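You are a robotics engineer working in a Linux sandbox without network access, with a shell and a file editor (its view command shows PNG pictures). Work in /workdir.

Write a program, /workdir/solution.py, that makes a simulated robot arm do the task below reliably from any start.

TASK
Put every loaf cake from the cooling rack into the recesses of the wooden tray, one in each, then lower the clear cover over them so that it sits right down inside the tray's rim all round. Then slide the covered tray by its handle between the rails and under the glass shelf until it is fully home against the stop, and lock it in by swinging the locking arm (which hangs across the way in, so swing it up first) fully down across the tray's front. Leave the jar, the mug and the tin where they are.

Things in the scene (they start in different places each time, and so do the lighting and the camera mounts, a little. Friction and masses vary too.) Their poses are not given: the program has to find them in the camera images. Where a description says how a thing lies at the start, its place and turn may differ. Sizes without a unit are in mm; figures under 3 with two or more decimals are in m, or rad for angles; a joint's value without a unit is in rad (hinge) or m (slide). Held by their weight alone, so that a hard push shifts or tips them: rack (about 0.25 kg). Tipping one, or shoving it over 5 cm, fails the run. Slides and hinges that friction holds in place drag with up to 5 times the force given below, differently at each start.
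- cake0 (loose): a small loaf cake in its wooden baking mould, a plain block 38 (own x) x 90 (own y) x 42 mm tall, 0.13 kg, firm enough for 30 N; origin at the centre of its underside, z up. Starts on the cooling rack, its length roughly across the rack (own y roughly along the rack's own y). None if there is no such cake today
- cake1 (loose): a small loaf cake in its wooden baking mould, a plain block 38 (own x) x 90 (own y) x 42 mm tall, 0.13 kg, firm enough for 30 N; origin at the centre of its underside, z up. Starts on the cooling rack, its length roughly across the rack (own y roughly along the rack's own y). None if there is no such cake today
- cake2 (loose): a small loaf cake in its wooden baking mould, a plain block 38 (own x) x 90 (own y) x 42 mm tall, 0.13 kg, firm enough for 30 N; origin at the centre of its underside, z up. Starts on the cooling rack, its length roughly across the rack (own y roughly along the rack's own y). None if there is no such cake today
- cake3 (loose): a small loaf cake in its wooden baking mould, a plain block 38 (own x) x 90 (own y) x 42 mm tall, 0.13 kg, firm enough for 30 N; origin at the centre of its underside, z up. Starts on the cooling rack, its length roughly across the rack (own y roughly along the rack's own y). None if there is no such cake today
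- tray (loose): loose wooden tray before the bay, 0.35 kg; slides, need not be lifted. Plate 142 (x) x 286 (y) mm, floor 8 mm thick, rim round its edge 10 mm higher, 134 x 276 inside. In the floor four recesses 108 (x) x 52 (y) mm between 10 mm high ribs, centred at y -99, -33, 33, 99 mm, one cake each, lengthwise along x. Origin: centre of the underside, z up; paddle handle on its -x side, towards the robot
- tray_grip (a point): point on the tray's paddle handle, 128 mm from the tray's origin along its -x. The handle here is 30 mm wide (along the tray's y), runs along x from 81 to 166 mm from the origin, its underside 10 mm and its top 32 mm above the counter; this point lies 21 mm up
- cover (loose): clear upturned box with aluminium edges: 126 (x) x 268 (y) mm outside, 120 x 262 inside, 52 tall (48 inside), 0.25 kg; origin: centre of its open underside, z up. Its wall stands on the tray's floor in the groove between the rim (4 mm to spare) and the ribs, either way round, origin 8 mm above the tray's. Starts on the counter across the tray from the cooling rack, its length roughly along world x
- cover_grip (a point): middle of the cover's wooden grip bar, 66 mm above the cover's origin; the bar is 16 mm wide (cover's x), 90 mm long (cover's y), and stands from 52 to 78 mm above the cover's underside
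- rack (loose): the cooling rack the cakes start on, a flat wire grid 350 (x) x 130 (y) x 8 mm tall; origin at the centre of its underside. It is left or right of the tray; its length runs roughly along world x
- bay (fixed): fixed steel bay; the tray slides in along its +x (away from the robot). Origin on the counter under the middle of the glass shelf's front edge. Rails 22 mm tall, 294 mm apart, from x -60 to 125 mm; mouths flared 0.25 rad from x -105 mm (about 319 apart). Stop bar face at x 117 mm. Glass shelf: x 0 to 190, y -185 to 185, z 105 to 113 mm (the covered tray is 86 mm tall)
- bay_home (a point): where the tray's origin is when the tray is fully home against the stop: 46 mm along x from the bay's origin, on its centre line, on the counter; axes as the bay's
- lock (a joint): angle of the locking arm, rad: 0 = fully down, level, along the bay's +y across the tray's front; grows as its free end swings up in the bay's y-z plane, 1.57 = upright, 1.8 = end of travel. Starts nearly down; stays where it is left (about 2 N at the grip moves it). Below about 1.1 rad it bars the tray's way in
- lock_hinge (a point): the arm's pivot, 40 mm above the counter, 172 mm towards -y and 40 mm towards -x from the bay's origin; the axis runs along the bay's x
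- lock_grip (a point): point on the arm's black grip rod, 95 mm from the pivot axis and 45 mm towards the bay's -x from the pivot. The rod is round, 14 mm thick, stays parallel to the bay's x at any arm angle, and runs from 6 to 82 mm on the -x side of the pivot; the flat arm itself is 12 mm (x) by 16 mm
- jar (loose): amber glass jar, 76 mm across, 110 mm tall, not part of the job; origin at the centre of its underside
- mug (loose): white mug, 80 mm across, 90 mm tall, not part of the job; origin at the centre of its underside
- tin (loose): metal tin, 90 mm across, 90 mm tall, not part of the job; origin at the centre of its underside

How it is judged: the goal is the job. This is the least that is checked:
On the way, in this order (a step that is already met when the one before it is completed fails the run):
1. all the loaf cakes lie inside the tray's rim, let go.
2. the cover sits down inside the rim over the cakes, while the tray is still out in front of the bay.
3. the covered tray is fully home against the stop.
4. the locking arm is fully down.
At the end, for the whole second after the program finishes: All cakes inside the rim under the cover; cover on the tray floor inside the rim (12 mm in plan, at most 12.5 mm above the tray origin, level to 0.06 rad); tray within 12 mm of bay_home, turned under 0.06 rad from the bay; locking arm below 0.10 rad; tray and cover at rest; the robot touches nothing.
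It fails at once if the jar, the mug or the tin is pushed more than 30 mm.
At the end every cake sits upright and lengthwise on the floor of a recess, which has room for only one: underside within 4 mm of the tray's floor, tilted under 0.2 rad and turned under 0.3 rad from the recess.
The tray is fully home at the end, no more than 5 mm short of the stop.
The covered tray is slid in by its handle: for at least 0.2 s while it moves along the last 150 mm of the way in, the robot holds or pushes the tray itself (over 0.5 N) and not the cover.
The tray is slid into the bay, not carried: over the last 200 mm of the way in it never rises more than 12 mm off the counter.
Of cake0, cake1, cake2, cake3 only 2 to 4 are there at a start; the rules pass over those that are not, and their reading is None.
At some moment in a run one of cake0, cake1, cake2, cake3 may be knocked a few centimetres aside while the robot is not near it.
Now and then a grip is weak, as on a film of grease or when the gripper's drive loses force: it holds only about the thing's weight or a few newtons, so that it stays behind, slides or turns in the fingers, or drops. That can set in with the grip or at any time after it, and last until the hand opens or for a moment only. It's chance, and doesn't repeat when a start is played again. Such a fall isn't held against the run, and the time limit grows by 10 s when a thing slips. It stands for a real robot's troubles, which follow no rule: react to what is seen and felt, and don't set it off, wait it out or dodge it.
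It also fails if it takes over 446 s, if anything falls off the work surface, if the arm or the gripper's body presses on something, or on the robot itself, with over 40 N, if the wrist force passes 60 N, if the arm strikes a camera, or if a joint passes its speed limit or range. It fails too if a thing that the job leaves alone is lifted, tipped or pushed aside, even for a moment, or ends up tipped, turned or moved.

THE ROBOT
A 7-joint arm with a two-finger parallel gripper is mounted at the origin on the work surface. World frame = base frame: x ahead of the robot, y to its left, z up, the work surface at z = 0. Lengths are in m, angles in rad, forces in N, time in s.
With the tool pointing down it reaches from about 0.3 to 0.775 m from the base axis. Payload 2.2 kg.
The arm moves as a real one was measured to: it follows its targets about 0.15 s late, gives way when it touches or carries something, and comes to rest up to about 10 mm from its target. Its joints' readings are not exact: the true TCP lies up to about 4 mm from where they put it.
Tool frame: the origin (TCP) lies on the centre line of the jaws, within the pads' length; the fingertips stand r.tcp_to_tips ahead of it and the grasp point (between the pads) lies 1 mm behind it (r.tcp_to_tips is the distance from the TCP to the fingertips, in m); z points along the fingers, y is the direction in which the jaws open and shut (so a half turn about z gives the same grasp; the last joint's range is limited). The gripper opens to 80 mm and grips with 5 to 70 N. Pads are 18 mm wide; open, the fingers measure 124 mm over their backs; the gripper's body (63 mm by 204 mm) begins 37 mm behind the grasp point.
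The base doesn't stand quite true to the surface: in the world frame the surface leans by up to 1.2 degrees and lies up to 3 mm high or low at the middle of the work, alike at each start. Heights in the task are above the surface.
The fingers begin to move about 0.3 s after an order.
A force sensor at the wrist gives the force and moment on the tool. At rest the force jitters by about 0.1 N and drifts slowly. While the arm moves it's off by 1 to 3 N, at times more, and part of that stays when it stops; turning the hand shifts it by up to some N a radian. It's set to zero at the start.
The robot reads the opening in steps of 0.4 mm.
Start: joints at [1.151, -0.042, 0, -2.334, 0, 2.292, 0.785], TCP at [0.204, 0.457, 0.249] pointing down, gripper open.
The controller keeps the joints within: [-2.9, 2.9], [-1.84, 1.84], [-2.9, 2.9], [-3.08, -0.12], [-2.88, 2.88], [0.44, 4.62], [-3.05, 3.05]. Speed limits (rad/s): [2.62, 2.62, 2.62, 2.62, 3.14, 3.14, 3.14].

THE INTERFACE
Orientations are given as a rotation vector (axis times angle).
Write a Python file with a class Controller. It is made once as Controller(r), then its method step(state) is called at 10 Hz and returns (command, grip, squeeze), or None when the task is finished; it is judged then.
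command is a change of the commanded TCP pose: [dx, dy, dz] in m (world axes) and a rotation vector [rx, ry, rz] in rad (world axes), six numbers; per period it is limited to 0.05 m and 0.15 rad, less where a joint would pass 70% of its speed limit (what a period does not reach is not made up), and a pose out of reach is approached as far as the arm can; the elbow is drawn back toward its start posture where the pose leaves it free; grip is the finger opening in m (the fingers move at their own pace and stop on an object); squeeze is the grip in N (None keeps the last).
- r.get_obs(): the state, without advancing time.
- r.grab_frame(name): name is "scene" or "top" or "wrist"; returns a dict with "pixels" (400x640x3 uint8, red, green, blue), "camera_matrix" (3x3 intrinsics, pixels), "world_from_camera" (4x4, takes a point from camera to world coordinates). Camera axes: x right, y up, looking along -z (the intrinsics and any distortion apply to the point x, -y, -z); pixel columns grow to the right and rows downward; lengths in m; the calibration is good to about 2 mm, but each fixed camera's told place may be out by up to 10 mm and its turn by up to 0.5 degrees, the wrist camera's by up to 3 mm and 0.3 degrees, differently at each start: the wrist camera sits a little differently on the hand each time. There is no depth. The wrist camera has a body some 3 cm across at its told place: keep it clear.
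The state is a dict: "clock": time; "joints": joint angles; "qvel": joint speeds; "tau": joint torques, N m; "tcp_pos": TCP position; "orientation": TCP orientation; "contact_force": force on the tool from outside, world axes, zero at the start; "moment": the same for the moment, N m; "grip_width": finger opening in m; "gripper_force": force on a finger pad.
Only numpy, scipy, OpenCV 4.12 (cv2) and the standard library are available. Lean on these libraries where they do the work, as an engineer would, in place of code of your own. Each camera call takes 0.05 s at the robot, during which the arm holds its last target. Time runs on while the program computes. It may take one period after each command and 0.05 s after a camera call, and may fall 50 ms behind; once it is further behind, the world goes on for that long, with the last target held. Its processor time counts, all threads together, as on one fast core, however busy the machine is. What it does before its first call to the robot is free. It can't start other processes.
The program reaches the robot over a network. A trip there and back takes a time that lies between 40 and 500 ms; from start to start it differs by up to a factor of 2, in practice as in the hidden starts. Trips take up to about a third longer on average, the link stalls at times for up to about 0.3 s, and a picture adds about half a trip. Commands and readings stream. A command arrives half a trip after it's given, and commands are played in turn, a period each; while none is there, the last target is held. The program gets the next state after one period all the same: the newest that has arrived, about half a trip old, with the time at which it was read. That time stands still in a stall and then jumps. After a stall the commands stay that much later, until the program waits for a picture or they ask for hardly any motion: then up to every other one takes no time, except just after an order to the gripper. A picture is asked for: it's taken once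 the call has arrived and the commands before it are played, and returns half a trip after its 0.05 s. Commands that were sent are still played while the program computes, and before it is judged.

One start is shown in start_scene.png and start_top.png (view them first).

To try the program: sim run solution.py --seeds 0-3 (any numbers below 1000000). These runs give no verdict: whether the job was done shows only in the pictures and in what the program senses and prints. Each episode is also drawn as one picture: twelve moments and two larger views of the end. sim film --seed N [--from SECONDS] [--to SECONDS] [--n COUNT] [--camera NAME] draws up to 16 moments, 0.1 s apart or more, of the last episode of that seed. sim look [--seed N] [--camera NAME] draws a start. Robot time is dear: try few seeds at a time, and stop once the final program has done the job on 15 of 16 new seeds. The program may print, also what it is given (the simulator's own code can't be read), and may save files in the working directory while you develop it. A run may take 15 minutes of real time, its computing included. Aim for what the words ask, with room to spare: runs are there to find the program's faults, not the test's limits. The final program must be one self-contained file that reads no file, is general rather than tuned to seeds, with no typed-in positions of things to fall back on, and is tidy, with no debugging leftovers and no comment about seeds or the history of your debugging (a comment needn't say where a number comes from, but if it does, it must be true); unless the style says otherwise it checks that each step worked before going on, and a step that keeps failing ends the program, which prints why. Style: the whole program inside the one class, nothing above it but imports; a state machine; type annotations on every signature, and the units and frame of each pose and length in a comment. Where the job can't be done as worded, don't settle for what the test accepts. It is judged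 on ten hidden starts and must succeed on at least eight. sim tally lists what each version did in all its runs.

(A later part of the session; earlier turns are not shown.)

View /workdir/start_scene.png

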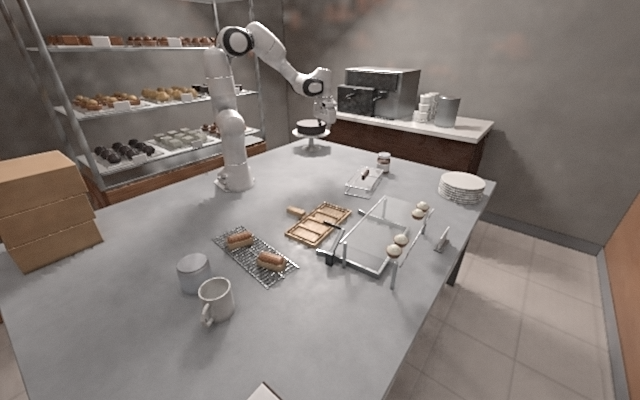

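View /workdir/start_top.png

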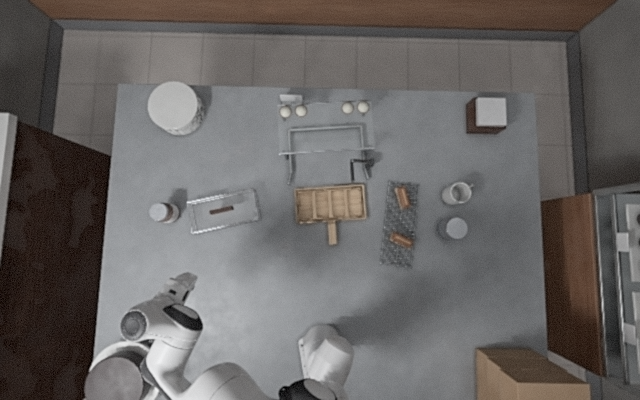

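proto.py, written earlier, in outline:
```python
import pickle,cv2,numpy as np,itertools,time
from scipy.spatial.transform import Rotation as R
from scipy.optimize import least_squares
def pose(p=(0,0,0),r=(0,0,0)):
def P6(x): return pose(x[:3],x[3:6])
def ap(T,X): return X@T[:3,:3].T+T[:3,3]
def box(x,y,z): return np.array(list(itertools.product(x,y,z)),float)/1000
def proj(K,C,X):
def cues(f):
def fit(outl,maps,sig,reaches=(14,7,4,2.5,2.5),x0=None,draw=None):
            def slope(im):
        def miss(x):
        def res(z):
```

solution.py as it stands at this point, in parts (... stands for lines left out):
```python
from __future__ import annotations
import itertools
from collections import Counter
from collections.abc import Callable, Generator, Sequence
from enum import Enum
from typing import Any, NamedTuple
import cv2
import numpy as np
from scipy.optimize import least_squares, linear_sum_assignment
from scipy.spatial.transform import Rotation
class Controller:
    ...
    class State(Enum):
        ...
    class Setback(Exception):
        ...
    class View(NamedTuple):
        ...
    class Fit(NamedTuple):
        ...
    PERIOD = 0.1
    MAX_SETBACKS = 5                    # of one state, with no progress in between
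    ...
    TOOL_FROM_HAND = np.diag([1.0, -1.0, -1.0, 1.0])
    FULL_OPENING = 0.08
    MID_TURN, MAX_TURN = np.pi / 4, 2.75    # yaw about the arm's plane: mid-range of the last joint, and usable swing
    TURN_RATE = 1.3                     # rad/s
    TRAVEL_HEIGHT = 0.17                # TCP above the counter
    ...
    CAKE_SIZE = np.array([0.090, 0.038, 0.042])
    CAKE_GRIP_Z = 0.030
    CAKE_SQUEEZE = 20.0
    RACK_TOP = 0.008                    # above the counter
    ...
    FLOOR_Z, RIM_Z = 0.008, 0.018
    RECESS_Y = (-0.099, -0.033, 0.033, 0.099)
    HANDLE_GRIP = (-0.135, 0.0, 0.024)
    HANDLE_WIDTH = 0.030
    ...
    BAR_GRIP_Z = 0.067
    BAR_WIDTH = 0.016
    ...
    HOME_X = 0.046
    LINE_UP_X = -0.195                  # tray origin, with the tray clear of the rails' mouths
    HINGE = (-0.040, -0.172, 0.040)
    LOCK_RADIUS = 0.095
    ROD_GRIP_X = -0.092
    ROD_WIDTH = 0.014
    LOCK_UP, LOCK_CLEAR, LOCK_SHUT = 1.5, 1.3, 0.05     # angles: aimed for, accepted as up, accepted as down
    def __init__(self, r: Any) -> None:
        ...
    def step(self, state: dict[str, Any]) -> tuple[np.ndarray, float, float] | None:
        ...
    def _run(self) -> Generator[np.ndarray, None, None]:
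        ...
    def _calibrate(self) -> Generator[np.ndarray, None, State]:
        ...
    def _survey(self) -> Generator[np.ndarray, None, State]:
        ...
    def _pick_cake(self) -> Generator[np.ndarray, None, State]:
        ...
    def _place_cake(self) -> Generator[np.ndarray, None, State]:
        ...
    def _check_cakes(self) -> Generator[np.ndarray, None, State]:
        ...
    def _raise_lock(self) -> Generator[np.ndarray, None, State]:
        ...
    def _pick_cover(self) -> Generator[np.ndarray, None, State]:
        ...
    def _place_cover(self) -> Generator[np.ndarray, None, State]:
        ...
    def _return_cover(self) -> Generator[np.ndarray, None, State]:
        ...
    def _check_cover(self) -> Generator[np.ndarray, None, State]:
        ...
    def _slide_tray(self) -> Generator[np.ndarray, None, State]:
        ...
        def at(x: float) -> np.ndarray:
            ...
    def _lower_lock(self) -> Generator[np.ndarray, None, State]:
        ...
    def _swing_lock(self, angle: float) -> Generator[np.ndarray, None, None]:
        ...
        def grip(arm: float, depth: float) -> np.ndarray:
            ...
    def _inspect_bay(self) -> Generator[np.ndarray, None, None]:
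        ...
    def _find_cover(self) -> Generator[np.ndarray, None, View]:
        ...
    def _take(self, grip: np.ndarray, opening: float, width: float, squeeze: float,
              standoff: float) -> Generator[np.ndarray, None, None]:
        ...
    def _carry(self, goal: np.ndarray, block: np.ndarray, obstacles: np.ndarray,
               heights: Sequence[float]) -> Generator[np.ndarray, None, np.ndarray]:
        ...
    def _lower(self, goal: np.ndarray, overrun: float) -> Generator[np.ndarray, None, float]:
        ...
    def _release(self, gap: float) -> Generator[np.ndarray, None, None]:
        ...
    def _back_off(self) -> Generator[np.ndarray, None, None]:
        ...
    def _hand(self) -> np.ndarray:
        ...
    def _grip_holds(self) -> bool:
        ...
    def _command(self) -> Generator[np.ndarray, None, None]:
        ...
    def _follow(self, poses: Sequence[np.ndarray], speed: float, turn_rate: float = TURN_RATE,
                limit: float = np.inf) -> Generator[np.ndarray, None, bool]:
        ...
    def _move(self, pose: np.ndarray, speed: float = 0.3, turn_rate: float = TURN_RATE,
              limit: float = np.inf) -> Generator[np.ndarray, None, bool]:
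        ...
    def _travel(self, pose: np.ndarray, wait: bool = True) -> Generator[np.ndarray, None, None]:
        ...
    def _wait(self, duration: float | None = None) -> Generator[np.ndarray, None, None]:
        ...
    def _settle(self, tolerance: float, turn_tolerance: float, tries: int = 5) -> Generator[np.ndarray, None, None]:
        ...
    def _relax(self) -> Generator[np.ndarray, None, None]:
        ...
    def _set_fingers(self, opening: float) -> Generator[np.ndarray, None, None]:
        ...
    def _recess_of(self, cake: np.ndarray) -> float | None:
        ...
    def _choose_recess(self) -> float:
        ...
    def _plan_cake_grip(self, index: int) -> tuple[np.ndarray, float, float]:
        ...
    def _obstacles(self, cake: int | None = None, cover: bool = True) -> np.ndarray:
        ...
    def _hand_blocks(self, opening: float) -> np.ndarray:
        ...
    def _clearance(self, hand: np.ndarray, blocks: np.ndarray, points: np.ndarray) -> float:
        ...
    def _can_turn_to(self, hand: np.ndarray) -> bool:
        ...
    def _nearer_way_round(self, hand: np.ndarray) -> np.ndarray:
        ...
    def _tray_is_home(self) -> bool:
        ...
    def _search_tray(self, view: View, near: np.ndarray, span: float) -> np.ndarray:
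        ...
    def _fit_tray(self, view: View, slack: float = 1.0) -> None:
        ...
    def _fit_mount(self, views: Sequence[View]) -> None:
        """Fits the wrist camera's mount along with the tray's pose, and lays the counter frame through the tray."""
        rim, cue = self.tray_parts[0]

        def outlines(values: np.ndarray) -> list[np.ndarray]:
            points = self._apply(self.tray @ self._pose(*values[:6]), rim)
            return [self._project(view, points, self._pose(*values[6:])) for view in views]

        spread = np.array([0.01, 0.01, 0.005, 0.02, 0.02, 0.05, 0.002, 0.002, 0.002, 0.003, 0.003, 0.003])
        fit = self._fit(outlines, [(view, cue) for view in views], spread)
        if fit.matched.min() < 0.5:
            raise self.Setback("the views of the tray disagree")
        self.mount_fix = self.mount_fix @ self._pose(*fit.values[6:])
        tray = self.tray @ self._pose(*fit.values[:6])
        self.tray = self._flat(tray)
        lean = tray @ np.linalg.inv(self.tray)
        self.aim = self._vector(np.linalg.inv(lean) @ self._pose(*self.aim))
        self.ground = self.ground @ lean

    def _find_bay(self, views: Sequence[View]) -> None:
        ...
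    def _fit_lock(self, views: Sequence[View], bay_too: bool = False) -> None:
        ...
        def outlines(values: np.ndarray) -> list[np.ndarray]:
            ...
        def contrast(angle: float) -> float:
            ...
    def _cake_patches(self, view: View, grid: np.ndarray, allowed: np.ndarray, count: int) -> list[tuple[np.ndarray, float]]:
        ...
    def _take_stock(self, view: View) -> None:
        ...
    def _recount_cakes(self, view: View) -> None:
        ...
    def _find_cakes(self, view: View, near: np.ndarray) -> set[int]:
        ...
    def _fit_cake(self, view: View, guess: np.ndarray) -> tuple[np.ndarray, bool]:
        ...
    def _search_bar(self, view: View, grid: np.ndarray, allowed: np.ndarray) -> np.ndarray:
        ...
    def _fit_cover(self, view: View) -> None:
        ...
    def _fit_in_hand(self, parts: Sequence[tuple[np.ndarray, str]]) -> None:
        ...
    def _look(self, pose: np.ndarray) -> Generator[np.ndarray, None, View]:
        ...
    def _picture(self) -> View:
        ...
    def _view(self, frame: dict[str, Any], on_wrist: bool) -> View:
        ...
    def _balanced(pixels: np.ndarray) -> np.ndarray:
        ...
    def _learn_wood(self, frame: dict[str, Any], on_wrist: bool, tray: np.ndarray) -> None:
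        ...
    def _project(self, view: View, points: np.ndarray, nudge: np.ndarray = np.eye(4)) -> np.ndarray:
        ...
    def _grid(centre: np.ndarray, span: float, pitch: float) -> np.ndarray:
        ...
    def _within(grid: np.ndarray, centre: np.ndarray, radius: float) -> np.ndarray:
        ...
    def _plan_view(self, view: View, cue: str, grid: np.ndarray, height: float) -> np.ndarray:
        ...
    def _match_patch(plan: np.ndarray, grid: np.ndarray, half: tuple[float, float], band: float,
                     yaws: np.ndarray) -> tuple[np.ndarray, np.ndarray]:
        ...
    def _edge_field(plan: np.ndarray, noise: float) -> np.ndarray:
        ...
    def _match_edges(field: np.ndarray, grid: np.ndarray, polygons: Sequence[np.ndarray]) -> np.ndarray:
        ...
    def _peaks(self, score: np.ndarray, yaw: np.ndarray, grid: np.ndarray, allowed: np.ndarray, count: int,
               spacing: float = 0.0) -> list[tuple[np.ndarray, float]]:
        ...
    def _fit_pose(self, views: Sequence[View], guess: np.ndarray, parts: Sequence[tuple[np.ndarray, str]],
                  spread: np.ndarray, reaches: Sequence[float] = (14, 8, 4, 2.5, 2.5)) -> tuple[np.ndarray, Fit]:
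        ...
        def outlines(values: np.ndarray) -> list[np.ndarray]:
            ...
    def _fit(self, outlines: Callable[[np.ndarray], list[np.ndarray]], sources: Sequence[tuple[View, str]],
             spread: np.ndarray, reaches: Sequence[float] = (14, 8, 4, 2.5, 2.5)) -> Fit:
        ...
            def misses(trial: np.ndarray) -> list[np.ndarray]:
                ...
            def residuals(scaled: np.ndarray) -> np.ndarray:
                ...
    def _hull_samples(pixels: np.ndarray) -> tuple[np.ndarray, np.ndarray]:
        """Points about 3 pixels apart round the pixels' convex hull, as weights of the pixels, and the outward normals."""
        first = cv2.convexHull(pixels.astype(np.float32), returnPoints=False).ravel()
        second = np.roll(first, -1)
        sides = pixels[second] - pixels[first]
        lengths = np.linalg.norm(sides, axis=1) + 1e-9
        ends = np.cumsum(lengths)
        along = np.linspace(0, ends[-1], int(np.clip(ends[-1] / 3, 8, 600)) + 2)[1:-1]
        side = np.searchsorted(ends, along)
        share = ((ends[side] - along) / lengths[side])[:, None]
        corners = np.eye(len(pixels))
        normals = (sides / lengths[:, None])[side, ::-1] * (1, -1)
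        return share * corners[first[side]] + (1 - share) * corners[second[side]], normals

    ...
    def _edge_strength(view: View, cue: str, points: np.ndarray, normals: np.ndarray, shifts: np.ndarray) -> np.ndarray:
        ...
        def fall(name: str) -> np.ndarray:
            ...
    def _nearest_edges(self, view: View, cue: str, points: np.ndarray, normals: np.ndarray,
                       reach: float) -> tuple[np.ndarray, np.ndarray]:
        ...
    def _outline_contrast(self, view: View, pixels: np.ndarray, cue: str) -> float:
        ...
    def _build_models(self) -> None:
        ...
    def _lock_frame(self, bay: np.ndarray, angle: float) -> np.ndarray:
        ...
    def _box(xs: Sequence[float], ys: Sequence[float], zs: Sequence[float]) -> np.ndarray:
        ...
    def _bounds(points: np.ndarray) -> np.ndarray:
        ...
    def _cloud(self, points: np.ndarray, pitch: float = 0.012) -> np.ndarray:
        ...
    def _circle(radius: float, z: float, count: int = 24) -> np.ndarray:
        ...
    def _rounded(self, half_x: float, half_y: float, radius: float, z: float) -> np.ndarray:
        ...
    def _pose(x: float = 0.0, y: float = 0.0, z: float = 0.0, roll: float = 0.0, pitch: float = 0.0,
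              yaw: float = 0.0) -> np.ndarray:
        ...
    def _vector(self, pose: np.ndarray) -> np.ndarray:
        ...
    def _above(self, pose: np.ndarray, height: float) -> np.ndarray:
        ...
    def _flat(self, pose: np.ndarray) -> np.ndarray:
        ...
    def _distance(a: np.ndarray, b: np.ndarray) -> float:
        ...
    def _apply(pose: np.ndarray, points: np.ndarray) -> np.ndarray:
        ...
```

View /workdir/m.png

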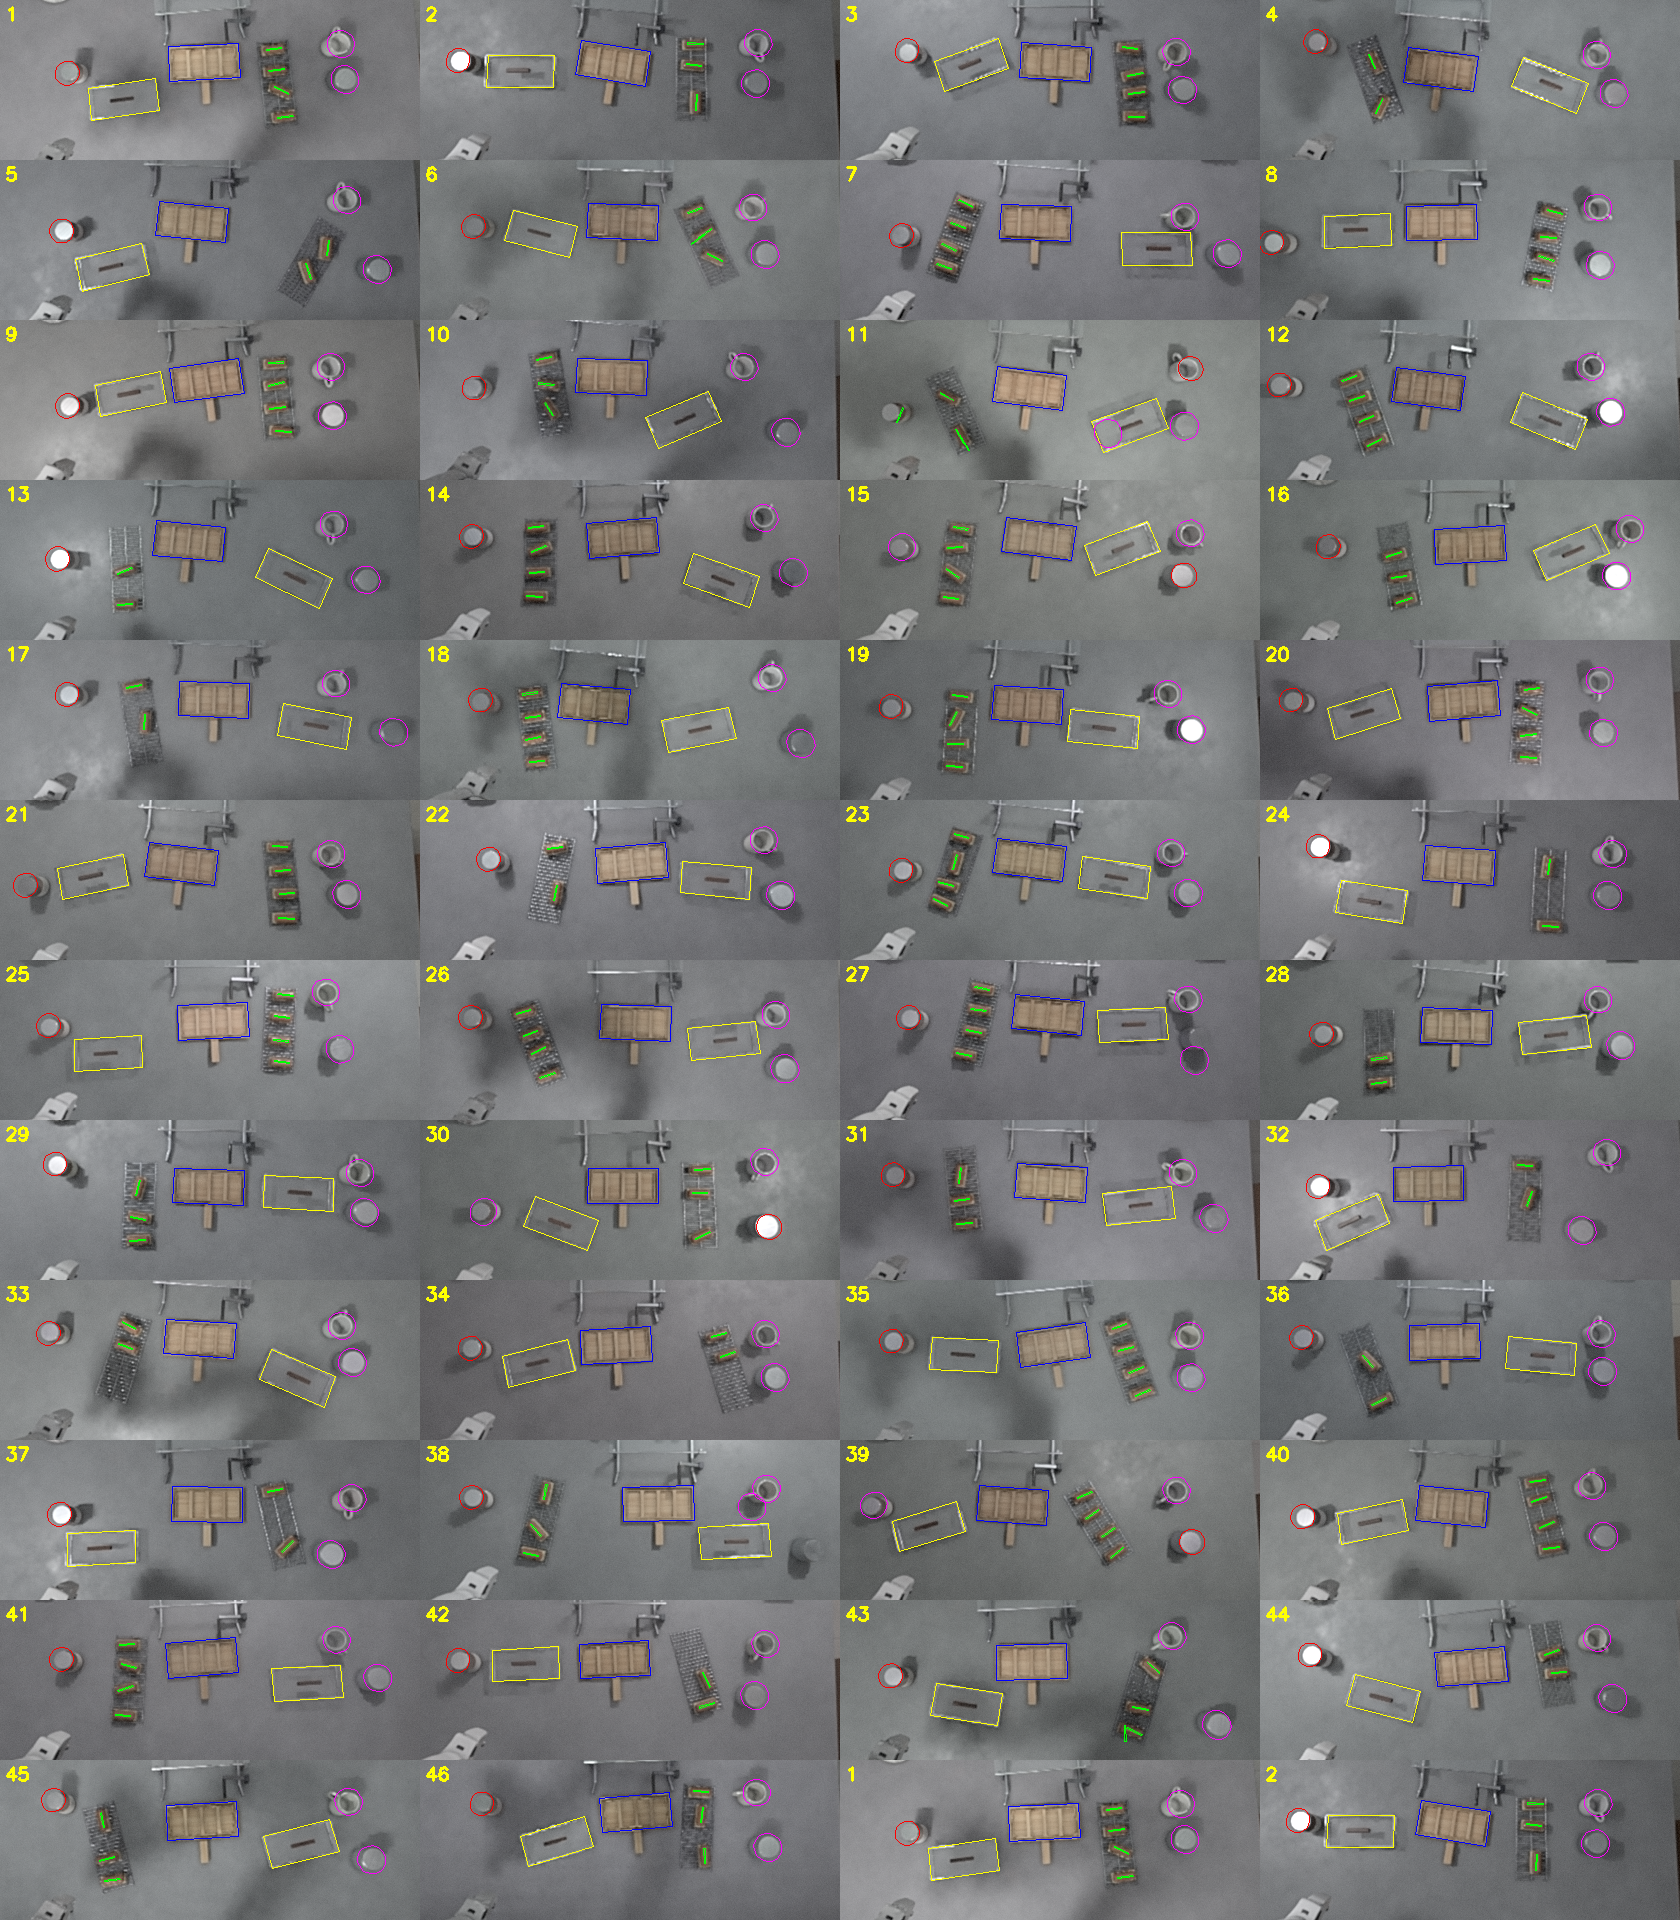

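```bash
cd /workdir; cat > t6.py <<'E'
import pickle,cv2,numpy as np,time
from solution import Controller
from proto import show
np.set_printoptions(precision=1,suppress=True,linewidth=200)
L,F=pickle.load(open('data/p1.pkl','rb'))
class Rb:
    tcp_to_tips=.008
    def get_obs(s): return F[2]['st']
c=Controller(Rb()); c.mount=np.linalg.inv(c._hand())@F[2]['world_from_camera']
def V(i): c.obs=F[i]['st']; return c._view(F[i],True)
c.tray=c._search_tray(V(6),c._pose(.55),.06); c._fit_tray(V(6),4); c._fit_mount([V(6),V(12),V(11)])
print(c._vector(c.ground)*1000,c._vector(c.mount_fix)*1000)
c._take_stock(c._view(F[0],False))
c._find_cakes(V(9),c._pose(.51,-.31))
I=[show(F[9],[c._project(V(9),c._apply(T,p)) for T in c.cakes for p,_ in c.cake_parts],[],'',2.5)[200:800]]
c._fit_cover(V(4));print(c._vector(c.cover)*1000)
I+=[show(F[4],[c._project(V(4),c._apply(c.cover,p)) for p,_ in c.cover_parts],[],'',2.5)]
for vs in ([3],[4],[3,4]):
  for parts in (c.cover_parts[:1],c.cover_parts):
    p,f=c._fit_pose([V(i) for i in vs],c._above(c.cover,0),parts,np.array([.01,.01,.01,.01,.01,.05]));print(vs,c._vector(p)*1000,f.matched*100)
cv2.imwrite('m.png',np.vstack(I))
cv2.imwrite('m2.png',np.hstack([cv2.resize(F[4]['pixels'][130:400,200:500,::-1],None,fx=4,fy=4,interpolation=cv2.INTER_CUBIC),cv2.resize(F[3]['pixels'][0:270,210:440,::-1],None,fx=4,fy=4,interpolation=cv2.INTER_CUBIC)]))
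E
python3 t6.py
```

View /workdir/m.png

View /workdir/m2.png

```text
[  0.1  -0.   -1.4  18.9 -13.8   0. ] [ 2.7 -1.1  4.5  2.6  1.2 -4.2]
[ 419.7  313.4   -8.2    7.4    0.9 1675.6]
[3] [ 419.7  314.8   -7.4    0.2    1.6 1674.5] [98.9]
[3] [ 419.4  310.8  -12.9    8.8   10.  1674.8] [92.  96.3]
[4] [ 420.3  313.7   -5.2   -1.1    7.6 1673.3] [100.]
[4] [ 419.7  313.7   -8.4    8.2   -2.7 1675.1] [93.2 94.6]
[3, 4] [ 420.3  314.1   -5.5   -1.2    4.5 1672.8] [88.9 95.5]
[3, 4] [ 419.8  313.7   -8.6    5.    -3.2 1675.8] [93.3 95.5 71.  94.3]
```

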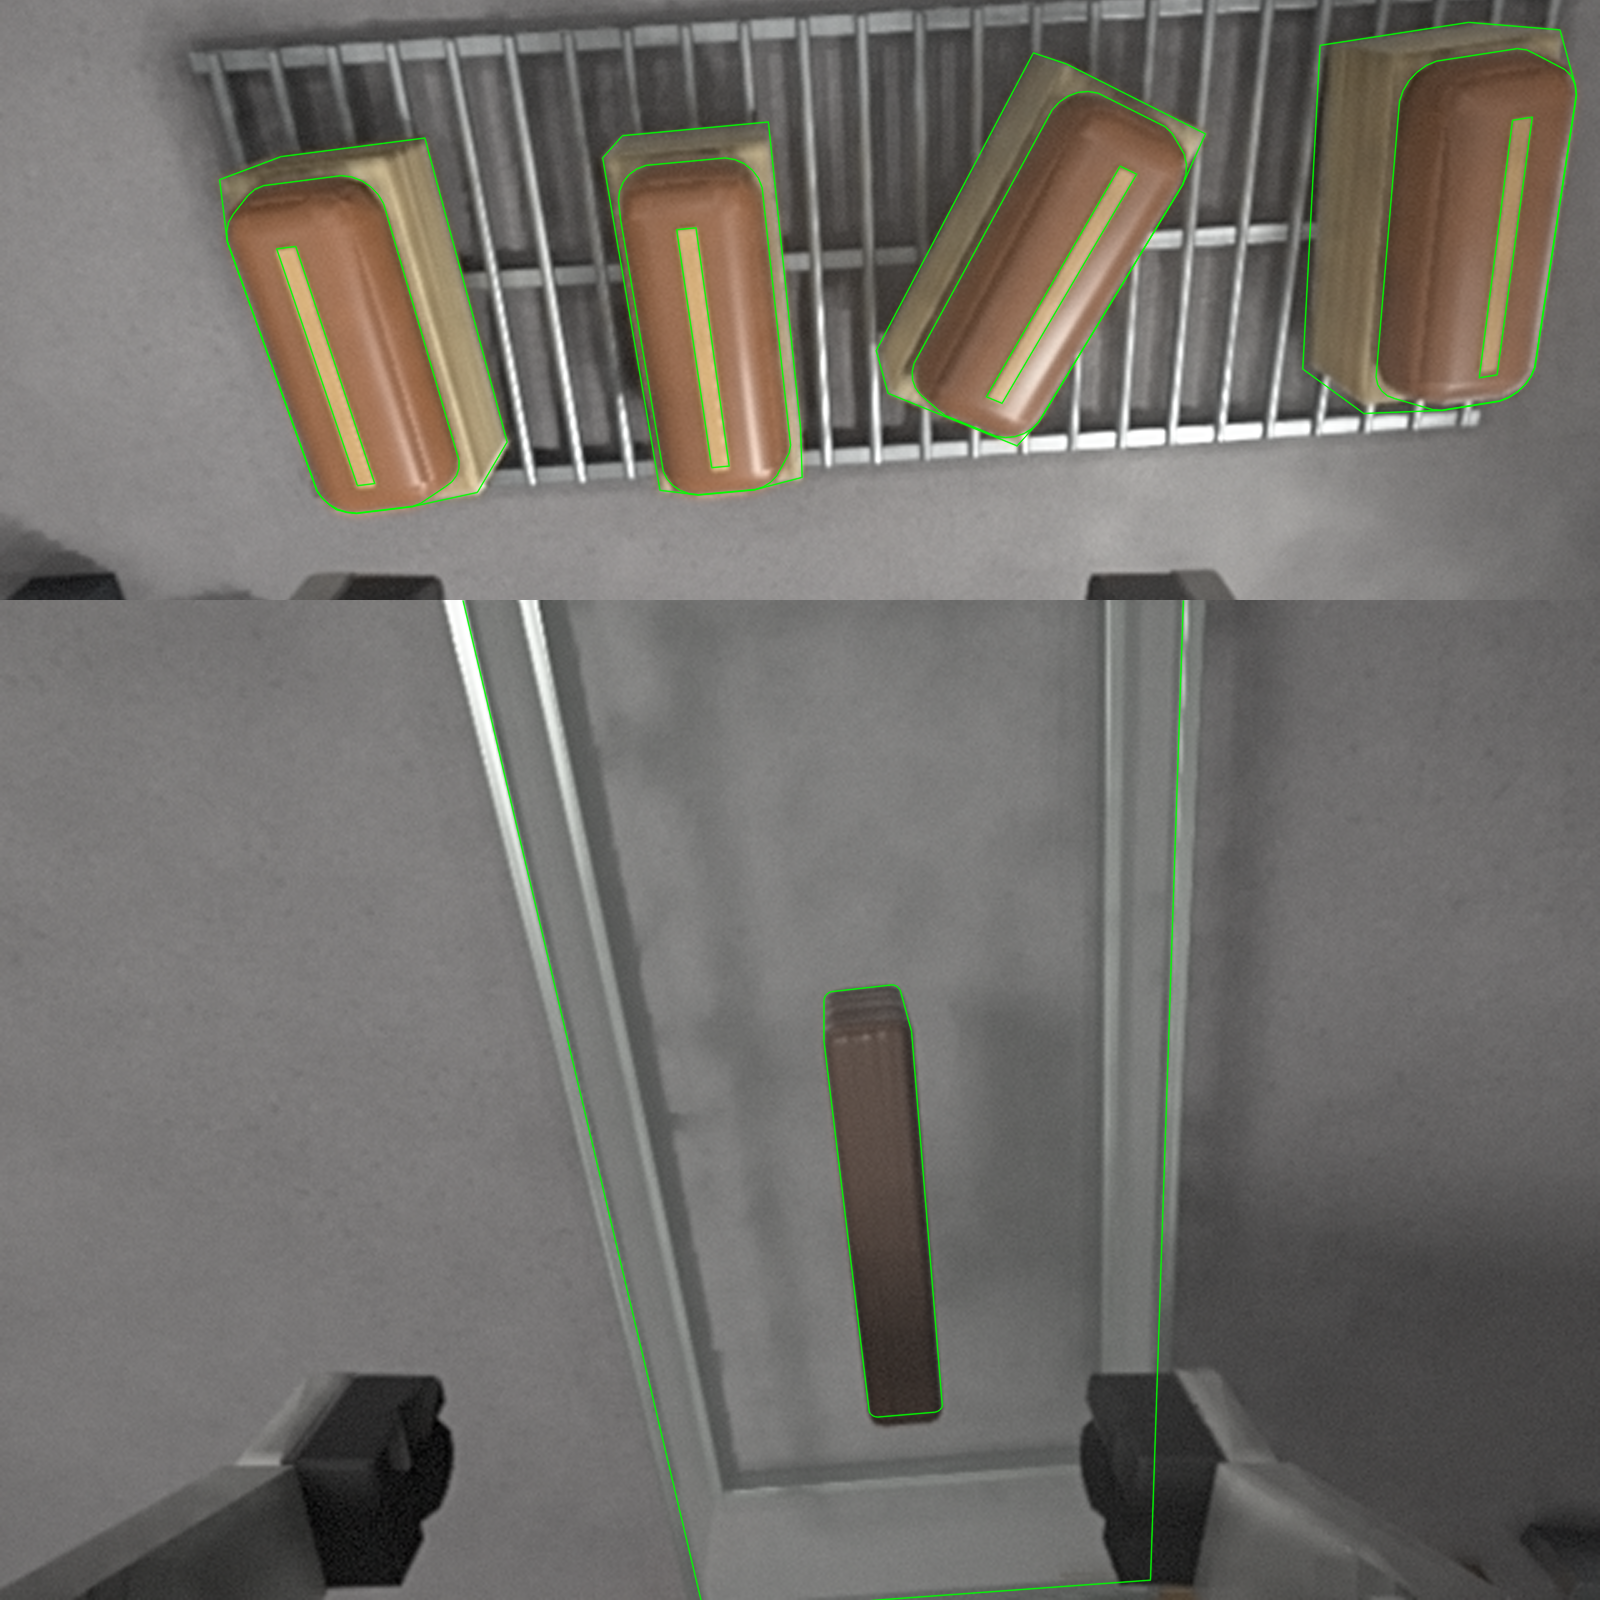

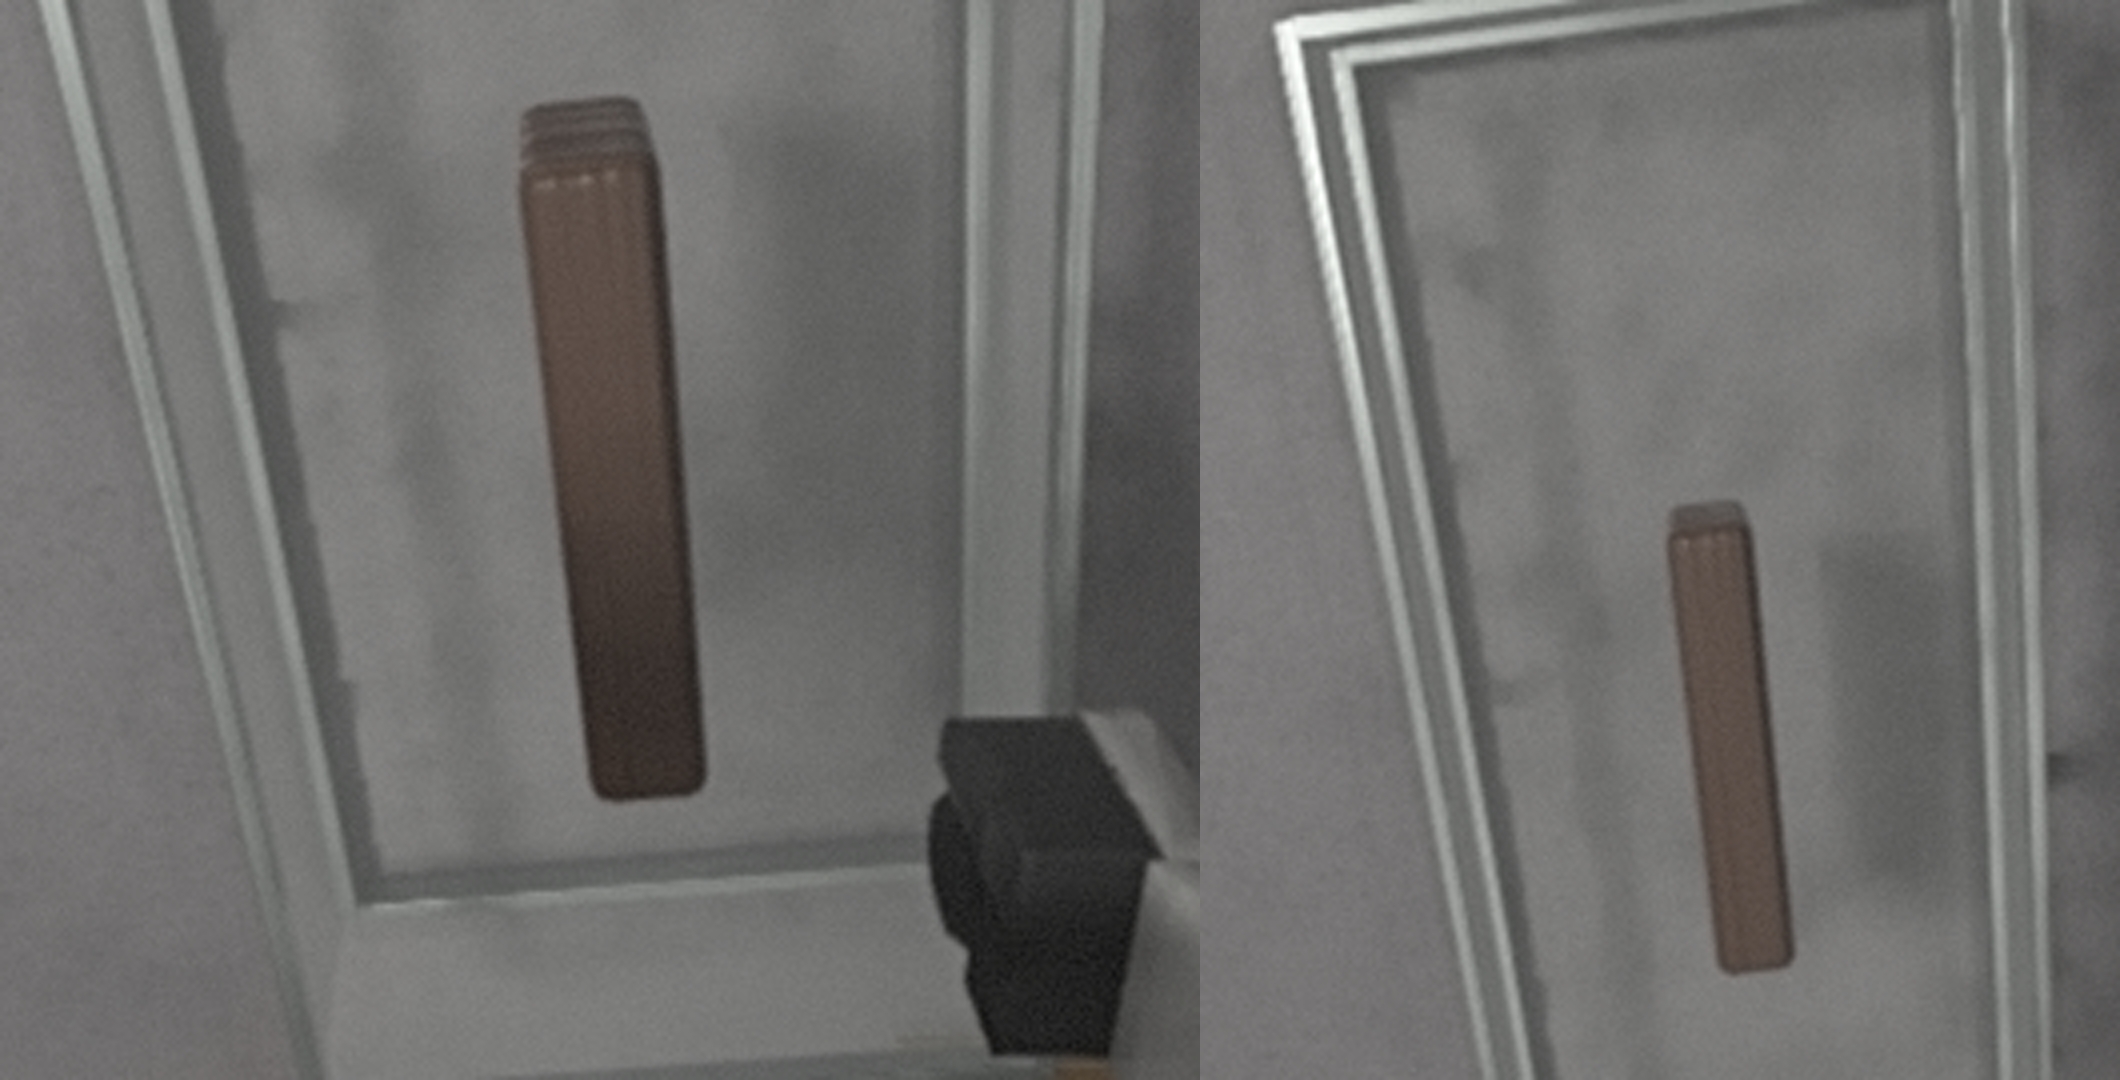

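```bash
cd /workdir; python3 - <<'E'
s=open('solution.py').read()
s=s.replace('''            return [self._project(view, points, self._pose(*values[6:])) for view in views]

        spread = np.array([0.01, 0.01, 0.005, 0.02, 0.02, 0.05, 0.002, 0.002, 0.002, 0.003, 0.003, 0.003])
''','''            return [self._project(view, points, nudge(values)) for view in views]

        spread = np.array([0.01, 0.01, 0.005, 0.02, 0.02, 0.05, 0.002, 0.002, 0.002, 0.002])
''')
s=s.replace('''        rim, cue = self.tray_parts[0]

''','''        rim, cue = self.tray_parts[0]

        def nudge(values: np.ndarray) -> np.ndarray:
            """Camera frame. Turning the hand about z shows neither the camera's height on it nor its yaw."""
            x, y, roll, pitch = values[6:]
            return np.linalg.inv(self.mount) @ self._pose(x, y, 0.0, roll, pitch) @ self.mount

''')
s=s.replace("self.mount_fix @ self._pose(*fit.values[6:])","self.mount_fix @ nudge(fit.values)")
s=s.replace('''        ends = np.cumsum(lengths)
        along = np.linspace(0, ends[-1], int(np.clip(ends[-1] / 3, 8, 600)) + 2)[1:-1]
        side = np.searchsorted(ends, along)
        share = ((ends[side] - along) / lengths[side])[:, None]
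''','''        quotas = np.sqrt(lengths) * np.minimum(lengths / 6, 1)      # short sides fix the length, so they get more than their part
        ends = np.cumsum(quotas)
        along = np.linspace(0, ends[-1], int(np.clip(lengths.sum() / 3, 8, 600)) + 2)[1:-1]
        side = np.searchsorted(ends, along)
        off_corners = np.maximum(1 - 4 / lengths, 0.3)
        share = (0.5 + ((ends[side] - along) / quotas[side] - 0.5) * off_corners[side])[:, None]
''')
open('solution.py','w').write(s)
E
cat > t6.py <<'E'
import pickle,cv2,numpy as np,time
from solution import Controller
from proto import show
np.set_printoptions(precision=1,suppress=True,linewidth=200)
L,F=pickle.load(open('data/p1.pkl','rb'))
class Rb:
    tcp_to_tips=.008
    def get_obs(s): return F[2]['st']
c=Controller(Rb()); c.mount=np.linalg.inv(c._hand())@F[2]['world_from_camera']
def V(i): c.obs=F[i]['st']; return c._view(F[i],True)
c.tray=c._search_tray(V(6),c._pose(.55),.06); c._fit_tray(V(6),4); c._fit_mount([V(6),V(12),V(11)])
print(c._vector(c.ground)*1000,c._vector(c.mount_fix)*1000)
c._take_stock(c._view(F[0],False))
for i in (9,8):
  print(c._find_cakes(V(i),c._pose(.51,-.31)));print([c._vector(x)*1000 for x in c.cakes])
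vs=[V(3),V(4)]
T,f=c._fit_pose(vs,c._above(c.cover,0),c.cover_parts[:1],np.array([.01,.01,.01,.001,.001,.05]),(30,14,8,4,2.5));print(c._vector(T)*1000)
def rect(d,z): return c._box((-.134+d,.134-d),(-.063+d,.063-d),(z,))
def parts(x): return [np.vstack([c._rounded(.045+x[6],.008+x[7],.002,z) for z in (.052+x[8],.077+x[9])]),rect(x[10],.052),rect(.003+x[11],.049+x[12]),rect(x[10],.003+x[13]),rect(.003+x[11],0)]
o=lambda x:[c._project(v,c._apply(T@c._pose(*x[:6]),p)) for p in parts(x) for v in vs]
for z in (0,.001,.002):
  T=c._pose(z=.001)@T
  f=c._fit(o,[(v,q) for q in('bar','any','any','any','any') for v in vs],np.array([.003,.003,.003,.02,.02,.02]+[.0005]*8),(4,3,2.5,2.5))
  print(c._vector(T@c._pose(*f.values[:6]))*1000,f.values[6:]*1000,f.matched*100)
cv2.imwrite('m.png',np.vstack([show(F[3+k],o(f.values)[k::2],[],'',4)[:1000,700:2100] for k in (0,1)]))
E
python3 t6.py
```

View /workdir/m.png

```text
[  0.   -0.   -5.6  19.4 -13.5   0. ] [2.7 0.3 0.4 3.2 0.2 0.1]
{np.int64(0), np.int64(1), np.int64(2), np.int64(3)}
[array([ 339.8, -318.8,   10.6,  -13.3,    6.1, 1730. ]), array([ 440.4, -309.1,    9.5,  -11.5,    5.6, 1150.1]), array([ 608.3, -287.3,    6.1,    9.2,    2.9, 1703.5]), array([ 520.8, -292.8,    7.5,    5.3,   13.2, 1672.2])]
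{np.int64(0), np.int64(1), np.int64(2), np.int64(3)}
[array([ 339.9, -318.8,   10.9,   -5.6,   13.3, 1731.2]), array([ 440.4, -308.9,    9.6,   -8. ,    6.6, 1158.5]), array([ 452.1, -284.4,   13.1,   -0.2,   12.3, 1163.7]), array([ 520.9, -292. ,    7.6,   -4.4,  -21.4, 1665. ])]
[ 419.1  325.4   -5.7    0.     0.  1677.7]
[ 418.7  322.5   -0.8    9.1   -1.5 1678.1] [ 0.  -0.3 -0.  -0.3  2.5 -1.8 -1.4  2.3] [63.  55.8 82.1 93.  61.9 71.6 96.9 99.2 88.8 83.3]
[ 418.7  322.2   -1.     8.8   -1.2 1678.2] [ 0.2 -0.3 -0.   0.1  2.5 -1.9 -1.5  2.2] [63.  61.2 86.2 94.1 55.4 73.1 91.3 99.2 81.1 84.9]
[ 418.8  322.1   -1.1    8.4   -1.2 1678.2] [ 0.2 -0.3  0.   0.2  2.4 -2.  -1.5  2.2] [65.2 61.4 85.4 92.9 52.5 73.3 91.7 99.2 78.  84.5]
```

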